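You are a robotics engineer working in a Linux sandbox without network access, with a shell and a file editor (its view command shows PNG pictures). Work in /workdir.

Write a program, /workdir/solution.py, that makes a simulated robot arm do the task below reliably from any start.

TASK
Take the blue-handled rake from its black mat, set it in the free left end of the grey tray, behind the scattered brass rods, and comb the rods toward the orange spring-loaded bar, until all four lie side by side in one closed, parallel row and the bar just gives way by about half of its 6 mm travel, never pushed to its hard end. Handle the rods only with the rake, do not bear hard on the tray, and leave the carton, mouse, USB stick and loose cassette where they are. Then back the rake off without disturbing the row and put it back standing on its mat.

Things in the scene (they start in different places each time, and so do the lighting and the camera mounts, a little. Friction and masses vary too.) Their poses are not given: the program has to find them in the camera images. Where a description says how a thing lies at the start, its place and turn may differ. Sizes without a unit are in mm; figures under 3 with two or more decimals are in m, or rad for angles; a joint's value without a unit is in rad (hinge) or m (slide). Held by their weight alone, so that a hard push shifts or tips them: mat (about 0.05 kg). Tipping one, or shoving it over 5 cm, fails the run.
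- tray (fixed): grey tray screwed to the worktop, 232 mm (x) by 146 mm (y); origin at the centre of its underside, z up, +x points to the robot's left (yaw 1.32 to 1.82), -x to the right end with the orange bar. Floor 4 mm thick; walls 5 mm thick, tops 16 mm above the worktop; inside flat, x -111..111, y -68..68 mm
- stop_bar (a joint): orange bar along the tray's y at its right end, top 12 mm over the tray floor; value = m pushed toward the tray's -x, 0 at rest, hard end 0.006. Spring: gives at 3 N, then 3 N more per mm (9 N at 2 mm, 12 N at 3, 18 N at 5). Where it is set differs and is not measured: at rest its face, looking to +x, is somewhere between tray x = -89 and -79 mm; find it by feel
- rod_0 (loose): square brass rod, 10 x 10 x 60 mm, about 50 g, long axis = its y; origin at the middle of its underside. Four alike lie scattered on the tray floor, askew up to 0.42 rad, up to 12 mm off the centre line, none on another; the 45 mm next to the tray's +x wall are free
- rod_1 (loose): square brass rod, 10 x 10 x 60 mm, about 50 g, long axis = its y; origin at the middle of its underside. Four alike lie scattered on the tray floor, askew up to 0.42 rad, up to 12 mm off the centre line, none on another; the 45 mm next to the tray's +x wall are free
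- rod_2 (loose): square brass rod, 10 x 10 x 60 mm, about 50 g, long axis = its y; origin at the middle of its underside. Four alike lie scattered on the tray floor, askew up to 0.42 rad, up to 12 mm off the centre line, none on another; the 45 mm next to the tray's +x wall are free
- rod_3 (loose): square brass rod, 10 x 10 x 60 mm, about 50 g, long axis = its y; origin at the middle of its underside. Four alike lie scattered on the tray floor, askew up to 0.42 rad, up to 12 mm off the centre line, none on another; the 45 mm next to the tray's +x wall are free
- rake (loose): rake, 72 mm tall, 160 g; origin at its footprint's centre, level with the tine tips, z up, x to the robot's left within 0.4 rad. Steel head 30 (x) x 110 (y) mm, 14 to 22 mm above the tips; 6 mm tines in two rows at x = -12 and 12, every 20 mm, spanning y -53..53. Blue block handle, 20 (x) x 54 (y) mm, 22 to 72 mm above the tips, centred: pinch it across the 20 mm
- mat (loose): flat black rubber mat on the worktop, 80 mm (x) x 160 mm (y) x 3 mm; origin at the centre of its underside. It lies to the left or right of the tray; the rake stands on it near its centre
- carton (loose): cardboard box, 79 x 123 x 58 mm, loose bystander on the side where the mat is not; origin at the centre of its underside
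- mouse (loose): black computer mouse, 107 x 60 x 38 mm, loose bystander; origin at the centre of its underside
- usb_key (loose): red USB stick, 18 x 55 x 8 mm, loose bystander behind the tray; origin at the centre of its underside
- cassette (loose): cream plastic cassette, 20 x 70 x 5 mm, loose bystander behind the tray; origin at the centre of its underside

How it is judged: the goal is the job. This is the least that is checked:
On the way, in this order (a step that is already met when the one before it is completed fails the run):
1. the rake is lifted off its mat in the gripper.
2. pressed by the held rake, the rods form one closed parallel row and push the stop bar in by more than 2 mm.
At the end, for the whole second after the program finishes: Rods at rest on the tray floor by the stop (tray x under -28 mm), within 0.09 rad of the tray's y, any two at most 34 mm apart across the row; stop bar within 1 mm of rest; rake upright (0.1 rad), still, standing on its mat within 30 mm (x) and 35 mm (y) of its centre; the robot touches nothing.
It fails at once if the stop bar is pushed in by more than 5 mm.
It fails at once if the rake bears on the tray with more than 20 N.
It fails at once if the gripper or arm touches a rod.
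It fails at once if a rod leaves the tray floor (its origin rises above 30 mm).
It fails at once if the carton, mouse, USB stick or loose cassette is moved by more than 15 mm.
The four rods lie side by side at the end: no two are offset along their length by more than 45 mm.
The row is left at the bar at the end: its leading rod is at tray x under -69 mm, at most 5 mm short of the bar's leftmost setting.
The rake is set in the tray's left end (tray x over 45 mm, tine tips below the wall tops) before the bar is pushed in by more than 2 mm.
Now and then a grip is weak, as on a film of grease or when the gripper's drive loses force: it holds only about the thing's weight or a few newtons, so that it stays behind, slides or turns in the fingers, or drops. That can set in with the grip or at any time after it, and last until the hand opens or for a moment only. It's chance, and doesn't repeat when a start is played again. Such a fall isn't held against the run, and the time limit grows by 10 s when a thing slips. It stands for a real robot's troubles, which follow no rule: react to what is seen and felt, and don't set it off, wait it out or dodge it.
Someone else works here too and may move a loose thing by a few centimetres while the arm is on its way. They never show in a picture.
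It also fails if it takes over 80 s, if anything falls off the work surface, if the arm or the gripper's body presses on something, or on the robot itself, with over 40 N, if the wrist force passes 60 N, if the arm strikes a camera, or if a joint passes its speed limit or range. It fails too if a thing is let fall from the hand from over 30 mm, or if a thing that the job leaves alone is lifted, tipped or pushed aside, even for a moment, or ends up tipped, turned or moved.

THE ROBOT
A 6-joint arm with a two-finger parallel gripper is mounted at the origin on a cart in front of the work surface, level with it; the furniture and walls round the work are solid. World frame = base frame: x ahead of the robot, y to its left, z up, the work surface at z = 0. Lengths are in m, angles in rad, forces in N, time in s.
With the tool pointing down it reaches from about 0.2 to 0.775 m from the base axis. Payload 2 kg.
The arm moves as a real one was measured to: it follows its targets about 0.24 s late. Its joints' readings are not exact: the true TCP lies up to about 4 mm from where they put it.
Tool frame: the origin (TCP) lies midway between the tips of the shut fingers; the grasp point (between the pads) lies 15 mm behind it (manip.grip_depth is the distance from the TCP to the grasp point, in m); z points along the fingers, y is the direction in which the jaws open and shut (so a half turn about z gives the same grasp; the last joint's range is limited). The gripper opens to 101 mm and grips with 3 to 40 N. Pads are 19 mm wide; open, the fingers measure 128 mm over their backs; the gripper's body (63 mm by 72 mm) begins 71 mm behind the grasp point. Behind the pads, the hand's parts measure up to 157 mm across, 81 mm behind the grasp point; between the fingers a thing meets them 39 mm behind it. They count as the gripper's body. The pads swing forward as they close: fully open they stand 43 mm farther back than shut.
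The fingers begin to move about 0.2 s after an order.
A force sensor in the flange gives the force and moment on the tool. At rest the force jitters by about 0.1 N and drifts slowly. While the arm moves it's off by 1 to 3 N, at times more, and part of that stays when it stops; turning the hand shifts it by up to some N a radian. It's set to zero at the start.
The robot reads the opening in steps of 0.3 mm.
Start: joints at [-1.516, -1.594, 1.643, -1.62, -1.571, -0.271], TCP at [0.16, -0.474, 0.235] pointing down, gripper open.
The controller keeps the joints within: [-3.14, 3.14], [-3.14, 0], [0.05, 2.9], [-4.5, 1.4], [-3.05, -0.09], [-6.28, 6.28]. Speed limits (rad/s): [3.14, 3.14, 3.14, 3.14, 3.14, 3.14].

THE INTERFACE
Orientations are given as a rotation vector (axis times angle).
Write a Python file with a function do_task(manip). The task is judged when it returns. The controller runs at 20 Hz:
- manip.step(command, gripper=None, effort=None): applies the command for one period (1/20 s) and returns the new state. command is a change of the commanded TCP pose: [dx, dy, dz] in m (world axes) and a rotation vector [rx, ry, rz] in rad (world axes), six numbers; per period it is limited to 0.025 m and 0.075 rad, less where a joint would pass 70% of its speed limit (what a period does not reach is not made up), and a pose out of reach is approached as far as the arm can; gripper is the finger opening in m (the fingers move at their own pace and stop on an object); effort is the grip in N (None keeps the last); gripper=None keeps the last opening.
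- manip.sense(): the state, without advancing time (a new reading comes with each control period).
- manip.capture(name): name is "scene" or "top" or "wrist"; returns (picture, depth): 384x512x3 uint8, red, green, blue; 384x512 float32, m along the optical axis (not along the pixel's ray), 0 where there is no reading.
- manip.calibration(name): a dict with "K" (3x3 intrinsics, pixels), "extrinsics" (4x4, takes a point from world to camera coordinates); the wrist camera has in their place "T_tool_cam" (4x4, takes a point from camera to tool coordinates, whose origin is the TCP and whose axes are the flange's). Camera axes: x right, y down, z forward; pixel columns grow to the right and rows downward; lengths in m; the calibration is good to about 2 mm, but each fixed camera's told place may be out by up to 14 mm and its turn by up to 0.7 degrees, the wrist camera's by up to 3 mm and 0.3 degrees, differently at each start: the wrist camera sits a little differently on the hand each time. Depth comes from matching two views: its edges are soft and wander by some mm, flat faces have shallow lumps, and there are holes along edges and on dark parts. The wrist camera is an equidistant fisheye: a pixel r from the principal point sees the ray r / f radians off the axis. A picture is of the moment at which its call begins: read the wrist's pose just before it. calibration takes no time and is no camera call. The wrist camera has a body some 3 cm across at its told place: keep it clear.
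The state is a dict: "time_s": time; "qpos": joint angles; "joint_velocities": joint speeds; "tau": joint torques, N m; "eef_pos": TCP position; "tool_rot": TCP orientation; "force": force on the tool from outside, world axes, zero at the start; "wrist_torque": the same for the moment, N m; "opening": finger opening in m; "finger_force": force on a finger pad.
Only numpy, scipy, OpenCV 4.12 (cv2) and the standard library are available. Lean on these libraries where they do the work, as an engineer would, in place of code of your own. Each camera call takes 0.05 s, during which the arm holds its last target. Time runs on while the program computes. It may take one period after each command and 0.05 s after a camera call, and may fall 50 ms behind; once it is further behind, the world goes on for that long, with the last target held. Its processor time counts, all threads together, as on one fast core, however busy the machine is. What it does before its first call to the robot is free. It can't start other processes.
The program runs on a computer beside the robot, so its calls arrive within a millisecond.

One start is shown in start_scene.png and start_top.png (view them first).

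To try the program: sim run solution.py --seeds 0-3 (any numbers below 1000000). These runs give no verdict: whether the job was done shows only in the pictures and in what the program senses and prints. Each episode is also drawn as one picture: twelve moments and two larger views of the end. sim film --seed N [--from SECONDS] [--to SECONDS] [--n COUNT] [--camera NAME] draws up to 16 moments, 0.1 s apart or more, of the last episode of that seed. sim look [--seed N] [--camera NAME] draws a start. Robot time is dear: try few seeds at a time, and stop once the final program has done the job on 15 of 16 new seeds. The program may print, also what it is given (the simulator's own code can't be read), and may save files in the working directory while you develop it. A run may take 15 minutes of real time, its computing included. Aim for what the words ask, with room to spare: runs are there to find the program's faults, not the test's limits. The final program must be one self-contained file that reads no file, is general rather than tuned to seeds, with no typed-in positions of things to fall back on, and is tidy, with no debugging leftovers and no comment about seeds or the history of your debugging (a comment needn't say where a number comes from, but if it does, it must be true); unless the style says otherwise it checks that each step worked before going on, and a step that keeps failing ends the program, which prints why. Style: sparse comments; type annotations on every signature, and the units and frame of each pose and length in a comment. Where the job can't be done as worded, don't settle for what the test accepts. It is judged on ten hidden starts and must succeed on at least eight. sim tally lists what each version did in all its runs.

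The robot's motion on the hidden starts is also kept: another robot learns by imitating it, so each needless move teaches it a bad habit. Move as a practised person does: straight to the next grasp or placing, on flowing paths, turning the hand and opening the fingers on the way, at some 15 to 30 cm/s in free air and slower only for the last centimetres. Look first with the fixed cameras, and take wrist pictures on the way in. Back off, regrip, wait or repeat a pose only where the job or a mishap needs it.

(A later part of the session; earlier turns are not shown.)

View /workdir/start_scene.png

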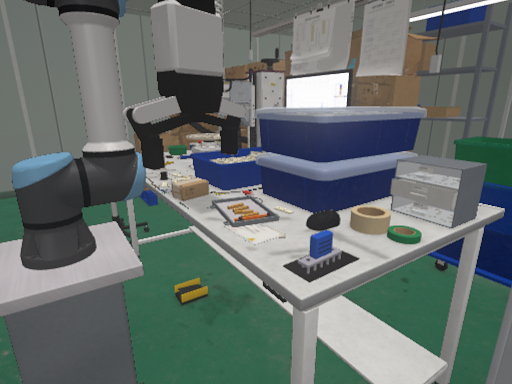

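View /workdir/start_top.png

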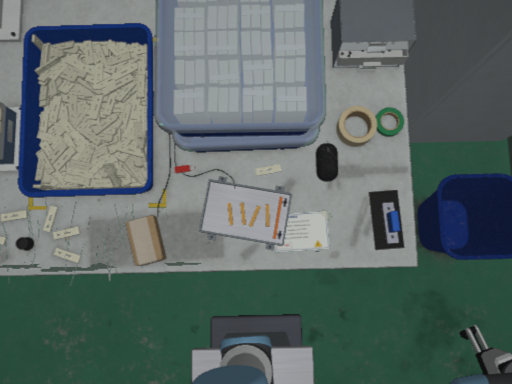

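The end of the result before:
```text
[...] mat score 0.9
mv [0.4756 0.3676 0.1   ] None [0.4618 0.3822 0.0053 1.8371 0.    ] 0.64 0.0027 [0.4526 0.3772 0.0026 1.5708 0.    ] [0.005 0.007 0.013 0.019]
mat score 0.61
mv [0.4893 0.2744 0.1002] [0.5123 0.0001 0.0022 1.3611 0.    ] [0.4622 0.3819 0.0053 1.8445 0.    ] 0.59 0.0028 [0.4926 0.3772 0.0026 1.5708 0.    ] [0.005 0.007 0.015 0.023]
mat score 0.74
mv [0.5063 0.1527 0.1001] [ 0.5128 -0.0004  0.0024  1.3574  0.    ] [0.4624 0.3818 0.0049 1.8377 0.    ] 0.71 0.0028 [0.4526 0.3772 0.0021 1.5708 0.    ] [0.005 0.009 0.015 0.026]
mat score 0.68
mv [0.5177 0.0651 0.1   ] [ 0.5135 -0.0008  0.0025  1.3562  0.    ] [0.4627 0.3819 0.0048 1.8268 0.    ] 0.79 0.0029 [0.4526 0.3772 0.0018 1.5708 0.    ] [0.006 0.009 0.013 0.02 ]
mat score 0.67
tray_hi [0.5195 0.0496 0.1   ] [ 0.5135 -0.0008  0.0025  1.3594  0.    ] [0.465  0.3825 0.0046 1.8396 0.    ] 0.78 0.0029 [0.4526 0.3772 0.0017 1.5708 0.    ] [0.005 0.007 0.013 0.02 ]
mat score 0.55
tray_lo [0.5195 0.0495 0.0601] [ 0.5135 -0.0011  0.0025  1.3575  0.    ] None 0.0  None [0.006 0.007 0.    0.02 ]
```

```bash
cd /workdir; sed -i '/print(.tray score/d;/print(.mat score/d' p1.py; cat > p2.py <<'E'


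PERIOD = 0.05
LAG = 0.12  # s, the part of the arm's lag that is made up by commanding ahead


def limited(vector: Array, length: float) -> Array:
    """The vector, shortened to the length if it is longer."""
    return vector * min(1.0, length / (np.linalg.norm(vector) + 1e-12))


class Path:
    """A timed TCP path between two poses, round the corners (m, world), which it rounds off.

    It creeps over the first and last stretches named in creep (m), and turns the hand only between
    the first and last stretches named in straight (m).
    """

    def __init__(self, start: Array, corners: list[Array], goal: Array, speed: float,
                 creep: tuple[float, float] = (0.0, 0.0), straight: tuple[float, float] = (0.0, 0.0)) -> None:
        self.start, self.goal, self.turn = start, goal, turn_between(start, goal)
        nodes = np.array([start[:3, 3], *corners, goal[:3, 3]])
        u = np.linspace(0.0, 1.0, 40)[:, None]
        pieces = [nodes[:1]]
        for i in range(1, len(nodes) - 1):
            before = limited((nodes[i - 1] - nodes[i]) * (1.0 if i == 1 else 0.5), 0.08)
            after = limited((nodes[i + 1] - nodes[i]) * (1.0 if i == len(nodes) - 2 else 0.5), 0.08)
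            pieces.append(nodes[i] + before * (1 - u)**2 + after * u**2)
        line = np.concatenate([*pieces, nodes[-1:]])
        along = np.r_[0.0, np.cumsum(np.linalg.norm(np.diff(line, axis=0), axis=1) + 1e-7)]
        s = np.linspace(0.0, along[-1], 400)
        line = np.stack([np.interp(s, along, axis) for axis in line.T], axis=1)

        bend = np.linalg.norm(np.gradient(np.gradient(line, s, axis=0), s, axis=0), axis=1)
        v = np.minimum(speed, np.sqrt(ACCELERATION / (bend + 1e-6)))
        v[(s < creep[0]) | (s > s[-1] - creep[1])] = CREEP_SPEED
        v[[0, -1]] = 0.0
        ramp = 2 * ACCELERATION * s
        v = np.sqrt(np.minimum(np.minimum.accumulate(v**2 - ramp) + ramp,
                               np.minimum.accumulate((v**2 + ramp)[::-1])[::-1] - ramp).clip(0.0))
        times = np.r_[0.0, np.cumsum(2 * np.diff(s) / (v[1:] + v[:-1]))]
        window = np.interp([min(straight[0], 0.4 * s[-1]), s[-1] - min(straight[1], 0.4 * s[-1])], s, times)
        extra = max(0.0, np.linalg.norm(self.turn) / TURN_SPEED - (window[1] - window[0]))
        share = np.interp(times, window, (0.0, 1.0))
        times = times + extra * share + 0.08

        self.times = np.arange(0.0, times[-1] + 0.09, 0.01)
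        track = np.stack([np.interp(self.times, times, axis) for axis in np.c_[line, share].T], axis=1)
        smooth = ndimage.gaussian_filter1d(track, 5.0, axis=0, mode="nearest")
        self.track = smooth + LAG * np.gradient(smooth, 0.01, axis=0)
        self.track[-1] = track[-1]

    def at(self, time: float, correction: Array) -> Array:
        """Pose to command at a time (s), with a shift (m) and turn (rad) of the goal blended in."""
        *position, share = (np.interp(time, self.times, axis) for axis in self.track.T)
        weight = min(1.0, 2 * share)
        result = pose(rotvec=weight * correction[3:]) @ pose(rotvec=share * self.turn) @ self.start
        result[:3, 3] = position + weight * correction[:3]
        return result


ACCELERATION = 0.6
CREEP_SPEED = 0.02
TURN_SPEED = 1.0


class Arm:
    """The robot, with the TCP pose last commanded."""

    def __init__(self, manip: Any) -> None:
        self.manip = manip
        self.target = self.tool

    @property
    def state(self) -> dict[str, Any]:
        return self.manip.sense()

    @property
    def tool(self) -> Array:
        state = self.state
        return pose(state["eef_pos"], state["tool_rot"])

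    def step(self, target: Array, opening: float | None = None) -> None:
        shift = limited(target[:3, 3] - self.target[:3, 3], 0.023)
        turn = limited(turn_between(self.target, target), 0.072)
        self.manip.step(np.r_[shift, turn], gripper=opening, effort=40.0)
        position = self.target[:3, 3] + shift
        self.target = pose(rotvec=turn) @ self.target
        self.target[:3, 3] = position

    def follow(self, path: Path, watch: Callable[[], Array] | None = None, opening: float | None = None) -> None:
        goal, correction = path.goal, np.zeros(6)
        clock, last, steps = 0.0, self.state["time_s"] - PERIOD, 0
        while True:
            now = self.state["time_s"]
            clock, last = clock + now - last, now
            wanted = np.r_[goal[:3, 3] - path.goal[:3, 3], turn_between(path.goal, goal)]
            owed = wanted - correction
            correction += np.r_[limited(0.35 * owed[:3], 0.008), limited(0.35 * owed[3:], 0.03)]
            self.step(path.at(clock, correction), opening)
            if clock >= path.times[-1]:
                return
            steps += 1
            if watch and steps % 4 == 0 and clock < path.times[-1] - 0.2:
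                goal = watch()


GRASP = np.array([[0.0, -1, 0, 0], [-1, 0, 0, 0], [0, 0, -1, 0.029], [0, 0, 0, 1]])


def do_task(manip: Any) -> None:
    np.set_printoptions(precision=4, suppress=True, linewidth=200)
    arm = Arm(manip)
    top, wrist = Camera(manip, "top"), Camera(manip, "wrist")
    v = top.look()
    S = {}
    S['tray'] = search_tray(v)
    S['rake'] = standing_rake(handle_candidates(v)[0], v)
    S['mat'] = find_mat(v, S['rake'][:3, 3], np.pi / 2 + np.linspace(-.6, .6, 13))
    S['rake'][2, 3] = .005
    def tray(v):
        t = fit_tray(v, S['tray'])
        if t is not None: S['tray'] = t
    def w1():
        v = wrist.look(); tray(v)
        hs = [h for h in handle_candidates(v) if np.linalg.norm(h.mean(0)[:2] - S['rake'][:2, 3]) < .08]
        if hs and len(hs[0]) > 150:
            r, e = fit_rake(v, hs[0], standing_rake(hs[0], v), (0, 1, 2, 5))
            if e < .0012: S['rake'] = r
        return S['rake'] @ GRASP
    g = S['rake'] @ GRASP
    arm.follow(Path(arm.target, [g[:3, 3] + (0, 0, .13), g[:3, 3] + (0, 0, .03)], g, .28, straight=(0, .07)), w1, .05)
    for i in range(14): arm.step(arm.target, 0.0)
    S['grip'] = np.linalg.inv(GRASP)
    def hand(v, free=(1, 2, 3)):
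        guess = v.tool @ S['grip']
        h = v.points[v.blue]; h = h[box_distance(to_frame(guess, h), *HANDLE) < .015]
        r, e = fit_rake(v, h, guess, free)
        S['grip'] = np.linalg.inv(v.tool) @ r
        d = GRASP @ S['grip']
        print(round(arm.state['time_s'], 2), len(h), d[:3, 3], turn_between(np.eye(4), d), round(e * 1e3, 2), 'h', round(r[2, 3] - v.worktop(r[:3, 3]), 4))
    v = wrist.look(); hand(v, (0, 1, 2, 3))
    def at(x): return S['tray'] @ pose((x, 0, FLOOR + .003)) @ np.linalg.inv(S['grip'])
    def w2():
        v = wrist.look(); tray(v); hand(v)
        return at(.087)
    a, g = arm.target[:3, 3], at(.087)
    arm.follow(Path(arm.target, [a + (0, 0, .05), g[:3, 3] + (0, 0, .046), g[:3, 3] + (0, 0, .01)], g, .22, straight=(.01, .03)), w2)
    def w3():
        v = wrist.look(); tray(v); hand(v)
        return at(-.017)
    arm.follow(Path(arm.target, [], at(-.017), .07), w3)
    ax = S['tray'][:3, 0]
    base = []
    for i in range(4):
        arm.step(pose(-ax * .0003) @ arm.target); base.append(arm.state['force'] @ ax)
    base = np.mean(base)
    for i in range(140):
        f = arm.state['force'] @ ax - base
        if f > 11.5: break
        arm.step(pose(-ax * np.clip((12.5 - f) / 3000 / .55, 0, .008) * PERIOD) @ arm.target)
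        if i % 6 == 0: wrist.look()
    for i in range(6): arm.step(arm.target)
    v = wrist.look(); hand(v)
    def put(): return S['mat'] @ pose((0, 0, MAT_TOP)) @ np.linalg.inv(S['grip'])
    def w4():
        v = wrist.look(); hand(v)
        m = find_mat(v, S['mat'][:3, 3], yaw_of(S['mat']) + np.linspace(-.15, .15, 5))
        if m is not None: S['mat'] = m
        return put()
    a, g = arm.target[:3, 3], put()
    arm.follow(Path(arm.target, [a + ax * .008, a + ax * .02, a + ax * .02 + (0, 0, .046), g[:3, 3] + (0, 0, .05), g[:3, 3] + (0, 0, .01)], g, .22, creep=(.006, .003), straight=(.05, .02)), w4)
    for i in range(10): arm.step(arm.target, .05)
    arm.follow(Path(arm.target, [], pose((0, 0, .08)) @ arm.target, .2))
    wrist.look(); top.look()
E
cat > rec.txt <<'E'


import pickle as _pk, os as _os
class _Rec:
    def __init__(s, m): s.m=m; s.log=[]; s.caps=[]; s.grip_depth=m.grip_depth; s.cmd=np.array(m.sense()['eef_pos']); s.g=None; s.f=None; s.mem={}
    def sense(s): return s.m.sense()
    def calibration(s,n): return s.m.calibration(n)
    def capture(s,n):
        st=s.m.sense(); r=s.m.capture(n); s.caps.append((n,st,r)); return r
    def step(s,c,gripper=None,effort=None):
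        if gripper is not None: s.g=gripper
        if effort is not None: s.f=effort
        g,f=_fault(s,s.g,s.f)
        st=s.m.step(c,gripper=g,effort=f); s.cmd=s.cmd+np.asarray(c)[:3]; s.log.append((s.cmd,g,st)); return st
def _fault(s,g,f): return g,f
_inner=do_task
def do_task(m):
    r=_Rec(m)
    try: _inner(r)
    finally:
        key='%.0f'%(abs(m.calibration('wrist')['T_tool_cam'][:3,3].sum()+m.calibration('top')['extrinsics'].sum())*1e6%1e4)
        print('rec',key,'end',round(m.sense()['time_s'],2))
        _pk.dump(dict(log=r.log,caps=r.caps,cal={n:m.calibration(n) for n in('top','wrist')}),open(f'd/r{key}.pkl','wb'))
E
cat p1.py p2.py rec.txt > dev.py; sim run dev.py --seeds 0-1
```

```text
seed 0: stopped at 16.93 s: the program stopped with an error, or used up its computing time (16.93 s, 0.08 s of it while the program computed)
  peaks (forces smoothed over 0.04 s; joint_speed as a share of its limit): {'wrist_N': 11.87, 'joint_speed': 0.29}
  printed:
    Traceback (most recent call last):
      File "/workdir/dev.py", line 479, in do_task
        _pk.dump(dict(log=r.log,caps=r.caps,cal={n:m.calibration(n) for n in('top','wrist')}),open(f'd/r{key}.pkl','wb'))
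        ~~~~~~~~^^^^^^^^^^^^^^^^^^^^^^^^^^^^^^^^^^^^^^^^^^^^^^^^^^^^^^^^^^^^^^^^^^^^^^^^^^^^^^^^^^^^^^^^^^^^^^^^^^^^^^^^^
    OSError: [Errno 27] File too large
    3.53 935 [-0.0019 -0.0011 -0.0007] [-0.0139 -0.     -0.    ] 0.67 h 0.0021
    3.78 938 [-0.0019 -0.0009 -0.0005] [-0.0092  0.      0.    ] 0.53 h 0.003
    4.03 937 [-0.0019 -0.0006 -0.0006] [-0.0098  0.     -0.    ] 0.61 h 0.0204
    4.28 930 [-0.0019 -0.001  -0.0006] [-0.0097  0.     -0.    ] 0.69 h 0.0447
    4.53 930 [-0.0019 -0.0007 -0.0005] [-0.0066  0.     -0.    ] 0.61 h 0.0519
    4.78 929 [-0.0019 -0.0009 -0.0006] [-0.0082  0.     -0.    ] 0.62 h 0.0524
    5.03 928 [-0.0019 -0.0009 -0.0006] [-0.0111  0.     -0.    ] 0.62 h 0.0525
    5.28 937 [-0.0019 -0.0008 -0.0006] [-0.0101  0.     -0.    ] 0.65 h 0.053
    5.53 932 [-0.0019 -0.0008 -0.0005] [-0.0091  0.     -0.    ] 0.55 h 0.0532
    5.78 931 [-0.0019 -0.0007 -0.0005] [-0.0104  0.     -0.    ] 0.65 h 0.0505
    6.03 927 [-0.0019 -0.001  -0.0007] [-0.0123  0.     -0.    ] 0.6 h 0.0384
    6.63 934 [-0.0019 -0.0007 -0.0006] [-0.0097  0.      0.    ] 0.66 h 0.0066
    6.88 936 [-0.0019 -0.0007 -0.0006] [-0.0099  0.     -0.    ] 0.68 h 0.0065
    7.13 929 [-0.0019 -0.0009 -0.0006] [-0.0098  0.     -0.    ] 0.57 h 0.0064
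    7.38 933 [-0.0019 -0.001  -0.0007] [-0.0117  0.      0.    ] 0.62 h 0.0064
    7.63 936 [-0.0019 -0.0008 -0.0005] [-0.0101  0.      0.    ] 0.61 h 0.0066
    7.88 937 [-0.0019 -0.0007 -0.0006] [-0.0097  0.      0.    ] 0.66 h 0.0067
    12.33 936 [-0.0019 -0.0006 -0.0007] [-0.0074  0.      0.    ] 0.59 h 0.007
    12.58 931 [-0.0019 -0.0009 -0.0007] [-0.0096  0.      0.    ] 0.57 h 0.0069
    12.83 931 [-0.0019 -0.0007 -0.0007] [-0.0099  0.      0.    ] 0.59 h 0.0068
    13.08 934 [-0.0019 -0.0008 -0.0009] [-0.0106  0.      0.    ] 0.58 h 0.0082
    13.33 936 [-0.0019 -0.0008 -0.0009] [-0.0094  0.      0.    ] 0.64 h 0.0275
    13.58 929 [-0.0019 -0.0004 -0.0007] [-0.0035  0.      0.    ] 0.62 h 0.0455
    13.83 933 [-0.0019 -0.0008 -0.0008] [-0.0106  0.      0.    ] 0.58 h 0.0515
    14.08 926 [-0.0019 -0.0008 -0.0009] [-0.0085  0.      0.    ] 0.59 h 0.0518
    14.33 930 [-0.0019 -0.0007 -0.0008] [-0.0092  0.      0.    ] 0.61 h 0.0523
    14.58 933 [-0.0019 -0.0006 -0.0008] [-0.0059  0.      0.    ] 0.58 h 0.0519
    14.83 930 [-0.0019 -0.0006 -0.0008] [-0.0071  0.      0.    ] 0.56 h 0.0443
    15.08 935 [-0.0019 -0.0011 -0.001 ] [-0.0151  0.      0.    ] 0.56 h 0.0248
    rec 5963 end 16.93
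seed 1: stopped at 17.62 s: the program stopped with an error, or used up its computing time (17.62 s, 0.07 s of it while the program computed)
  peaks (forces smoothed over 0.04 s; joint_speed as a share of its limit): {'wrist_N': 12.32, 'joint_speed': 0.32}
  printed:
    Traceback (most recent call last):
      File "/workdir/dev.py", line 479, in do_task
        _pk.dump(dict(log=r.log,caps=r.caps,cal={n:m.calibration(n) for n in('top','wrist')}),open(f'd/r{key}.pkl','wb'))
        ~~~~~~~~^^^^^^^^^^^^^^^^^^^^^^^^^^^^^^^^^^^^^^^^^^^^^^^^^^^^^^^^^^^^^^^^^^^^^^^^^^^^^^^^^^^^^^^^^^^^^^^^^^^^^^^^^
    OSError: [Errno 27] File too large
    5.08 985 [ 0.0005 -0.0004 -0.0002] [-0.0057  0.     -0.    ] 0.63 h 0.0025
    5.33 973 [ 0.0005 -0.0004 -0.0003] [-0.0076  0.     -0.    ] 0.61 h 0.0031
    5.58 976 [ 0.0005 -0.0003 -0.0001] [-0.0052  0.     -0.    ] 0.61 h 0.0199
    5.83 966 [ 0.0005 -0.0005 -0.0002] [-0.0055  0.     -0.    ] 0.6 h 0.0409
    6.08 973 [ 0.0005 -0.0007 -0.0003] [-0.0078  0.     -0.    ] 0.57 h 0.0493
    6.33 963 [ 0.0005 -0.0004 -0.0002] [-0.0058  0.      0.    ] 0.69 h 0.0501
    6.58 961 [ 0.0005 -0.0002 -0.0001] [-0.0042  0.      0.    ] 0.59 h 0.0395
    7.17 959 [ 0.0005 -0.0004 -0.0002] [-0.0051  0.      0.    ] 0.62 h 0.0067
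    7.42 953 [ 0.0005 -0.0004 -0.0001] [-0.0055  0.      0.    ] 0.58 h 0.0067
    7.67 952 [ 0.0005 -0.0007 -0.0002] [-0.0061  0.      0.    ] 0.59 h 0.0065
    7.92 952 [ 0.0005 -0.0004 -0.0001] [-0.004  0.     0.   ] 0.57 h 0.0067
    8.18 953 [ 0.0005 -0.0005 -0.0002] [-0.004  0.     0.   ] 0.54 h 0.0064
    8.43 953 [ 0.0005 -0.0003 -0.0002] [-0.0039  0.      0.    ] 0.56 h 0.0063
    13.22 957 [ 0.0005 -0.0004 -0.0004] [-0.0049  0.      0.    ] 0.63 h 0.0064
    13.47 955 [ 0.0005 -0.0004 -0.0002] [-0.0053  0.      0.    ] 0.62 h 0.0066
    13.72 955 [ 0.0005 -0.0004 -0.    ] [-0.0013 -0.      0.    ] 0.53 h 0.0067
    13.97 951 [ 0.0005 -0.0002 -0.0001] [-0.0038 -0.     -0.    ] 0.54 h 0.0096
    14.22 951 [ 0.0005 -0.0004 -0.0001] [-0.0059  0.      0.    ] 0.56 h 0.0307
    14.47 951 [ 0.0005 -0.0003 -0.0001] [-0.0018 -0.     -0.    ] 0.59 h 0.0487
    14.72 946 [ 0.0005 -0.0004 -0.0002] [-0.0058 -0.      0.    ] 0.63 h 0.0554
    14.97 959 [ 0.0005 -0.0006 -0.0002] [-0.0073 -0.      0.    ] 0.54 h 0.0566
    15.22 962 [ 0.0005 -0.0004 -0.0002] [-0.0069 -0.      0.    ] 0.56 h 0.0538
    15.47 970 [ 0.0005 -0.0004 -0.0002] [-0.0058 -0.      0.    ] 0.58 h 0.0486
    15.72 977 [ 0.0005 -0.0003 -0.0001] [-0.0061 -0.      0.    ] 0.69 h 0.0324
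    rec 9954 end 17.62
seed 0 drawn, picture: /workdir/pics/film_13_0.png
seed 1 drawn, picture: /workdir/pics/film_13_1.png
2 run
```

View /workdir/pics/film_13_0.png

```bash
cd /workdir; ls -la d/r*; rm d/r*.pkl; df -h . | tail -1
python3 - <<'E'
s=open('rec.txt').read()
a=s.index("        _pk.dump(")
s=s[:a]+"""        _os.makedirs(f'd/r{key}',exist_ok=True)
        for f in _os.listdir(f'd/r{key}'): _os.remove(f'd/r{key}/{f}')
        _pk.dump(dict(log=r.log,cal={n:m.calibration(n) for n in('top','wrist')}),open(f'd/r{key}/log.pkl','wb'))
        for i,c in enumerate(r.caps): _pk.dump(c,open(f'd/r{key}/c{i:03d}.pkl','wb'))
"""
open('rec.txt','w').write(s)
E
sed -i '/print(round(arm.state/d' p2.py; cat p1.py p2.py rec.txt > dev.py; sim run dev.py --seeds 2-3
```

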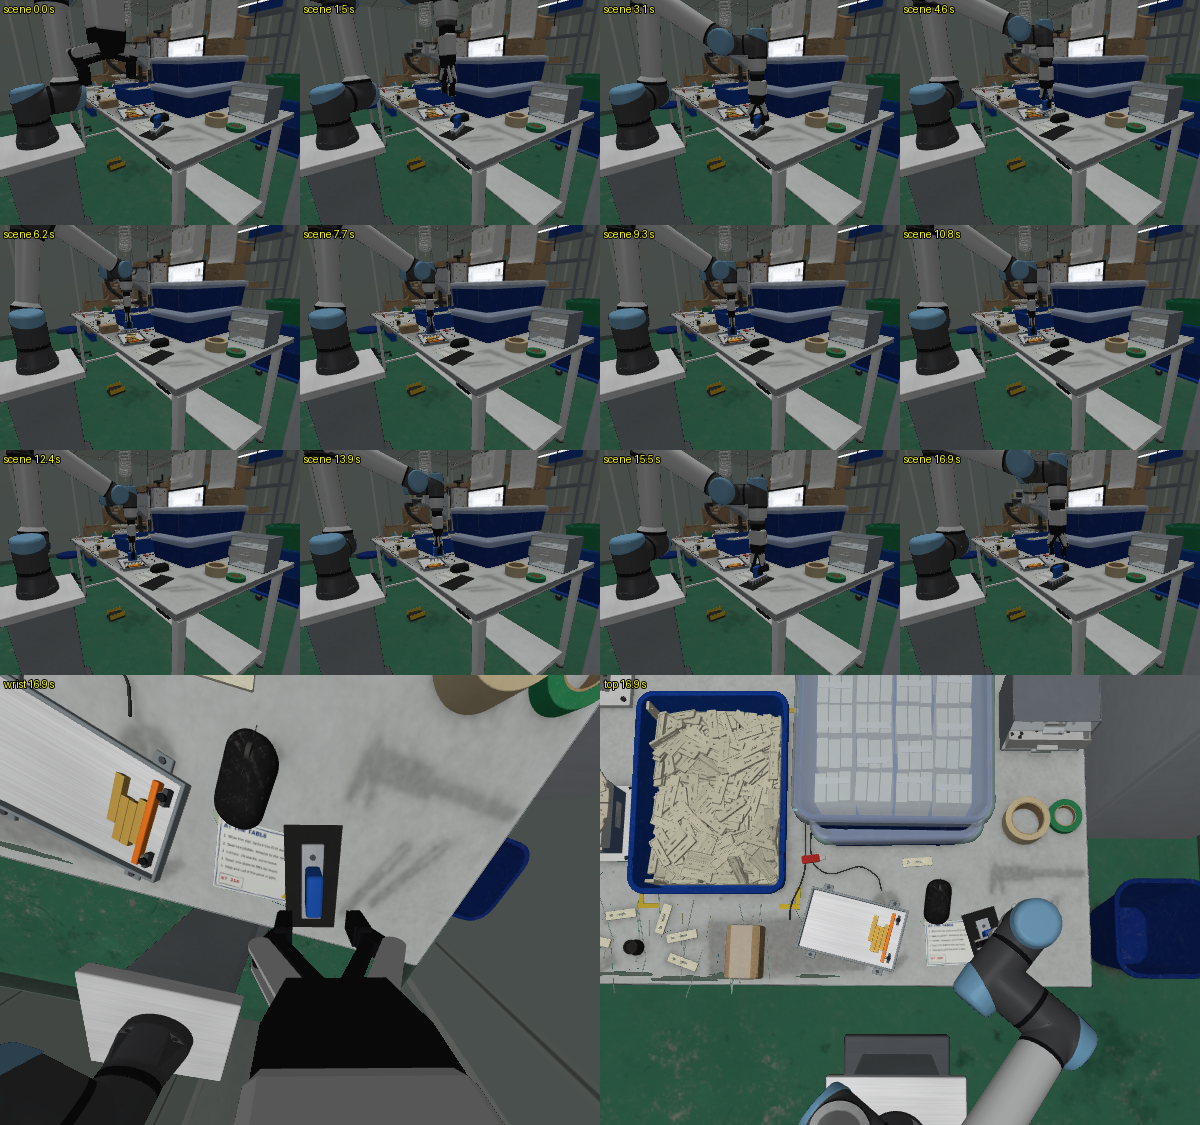

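```text
-rw-r--r-- 1 agent agent 67108864 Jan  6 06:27 d/r5963.pkl
-rw-r--r-- 1 agent agent 67108864 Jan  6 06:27 d/r9954.pkl
/dev/vda        252G  1.9G   80G   3% /
seed 2: ran (20.39 s, 0.19 s of it while the program computed)
  peaks (forces smoothed over 0.04 s; joint_speed as a share of its limit): {'wrist_N': 12.87, 'joint_speed': 0.31}
  printed:
    rec 6329 end 19.02
seed 3: ran (19.68 s, 0.13 s of it while the program computed)
  peaks (forces smoothed over 0.04 s; joint_speed as a share of its limit): {'wrist_N': 12.36, 'joint_speed': 0.34}
  printed:
    rec 7028 end 18.33
seed 2 drawn, picture: /workdir/pics/film_15_2.png
seed 3 drawn, picture: /workdir/pics/film_15_3.png
2 run
```

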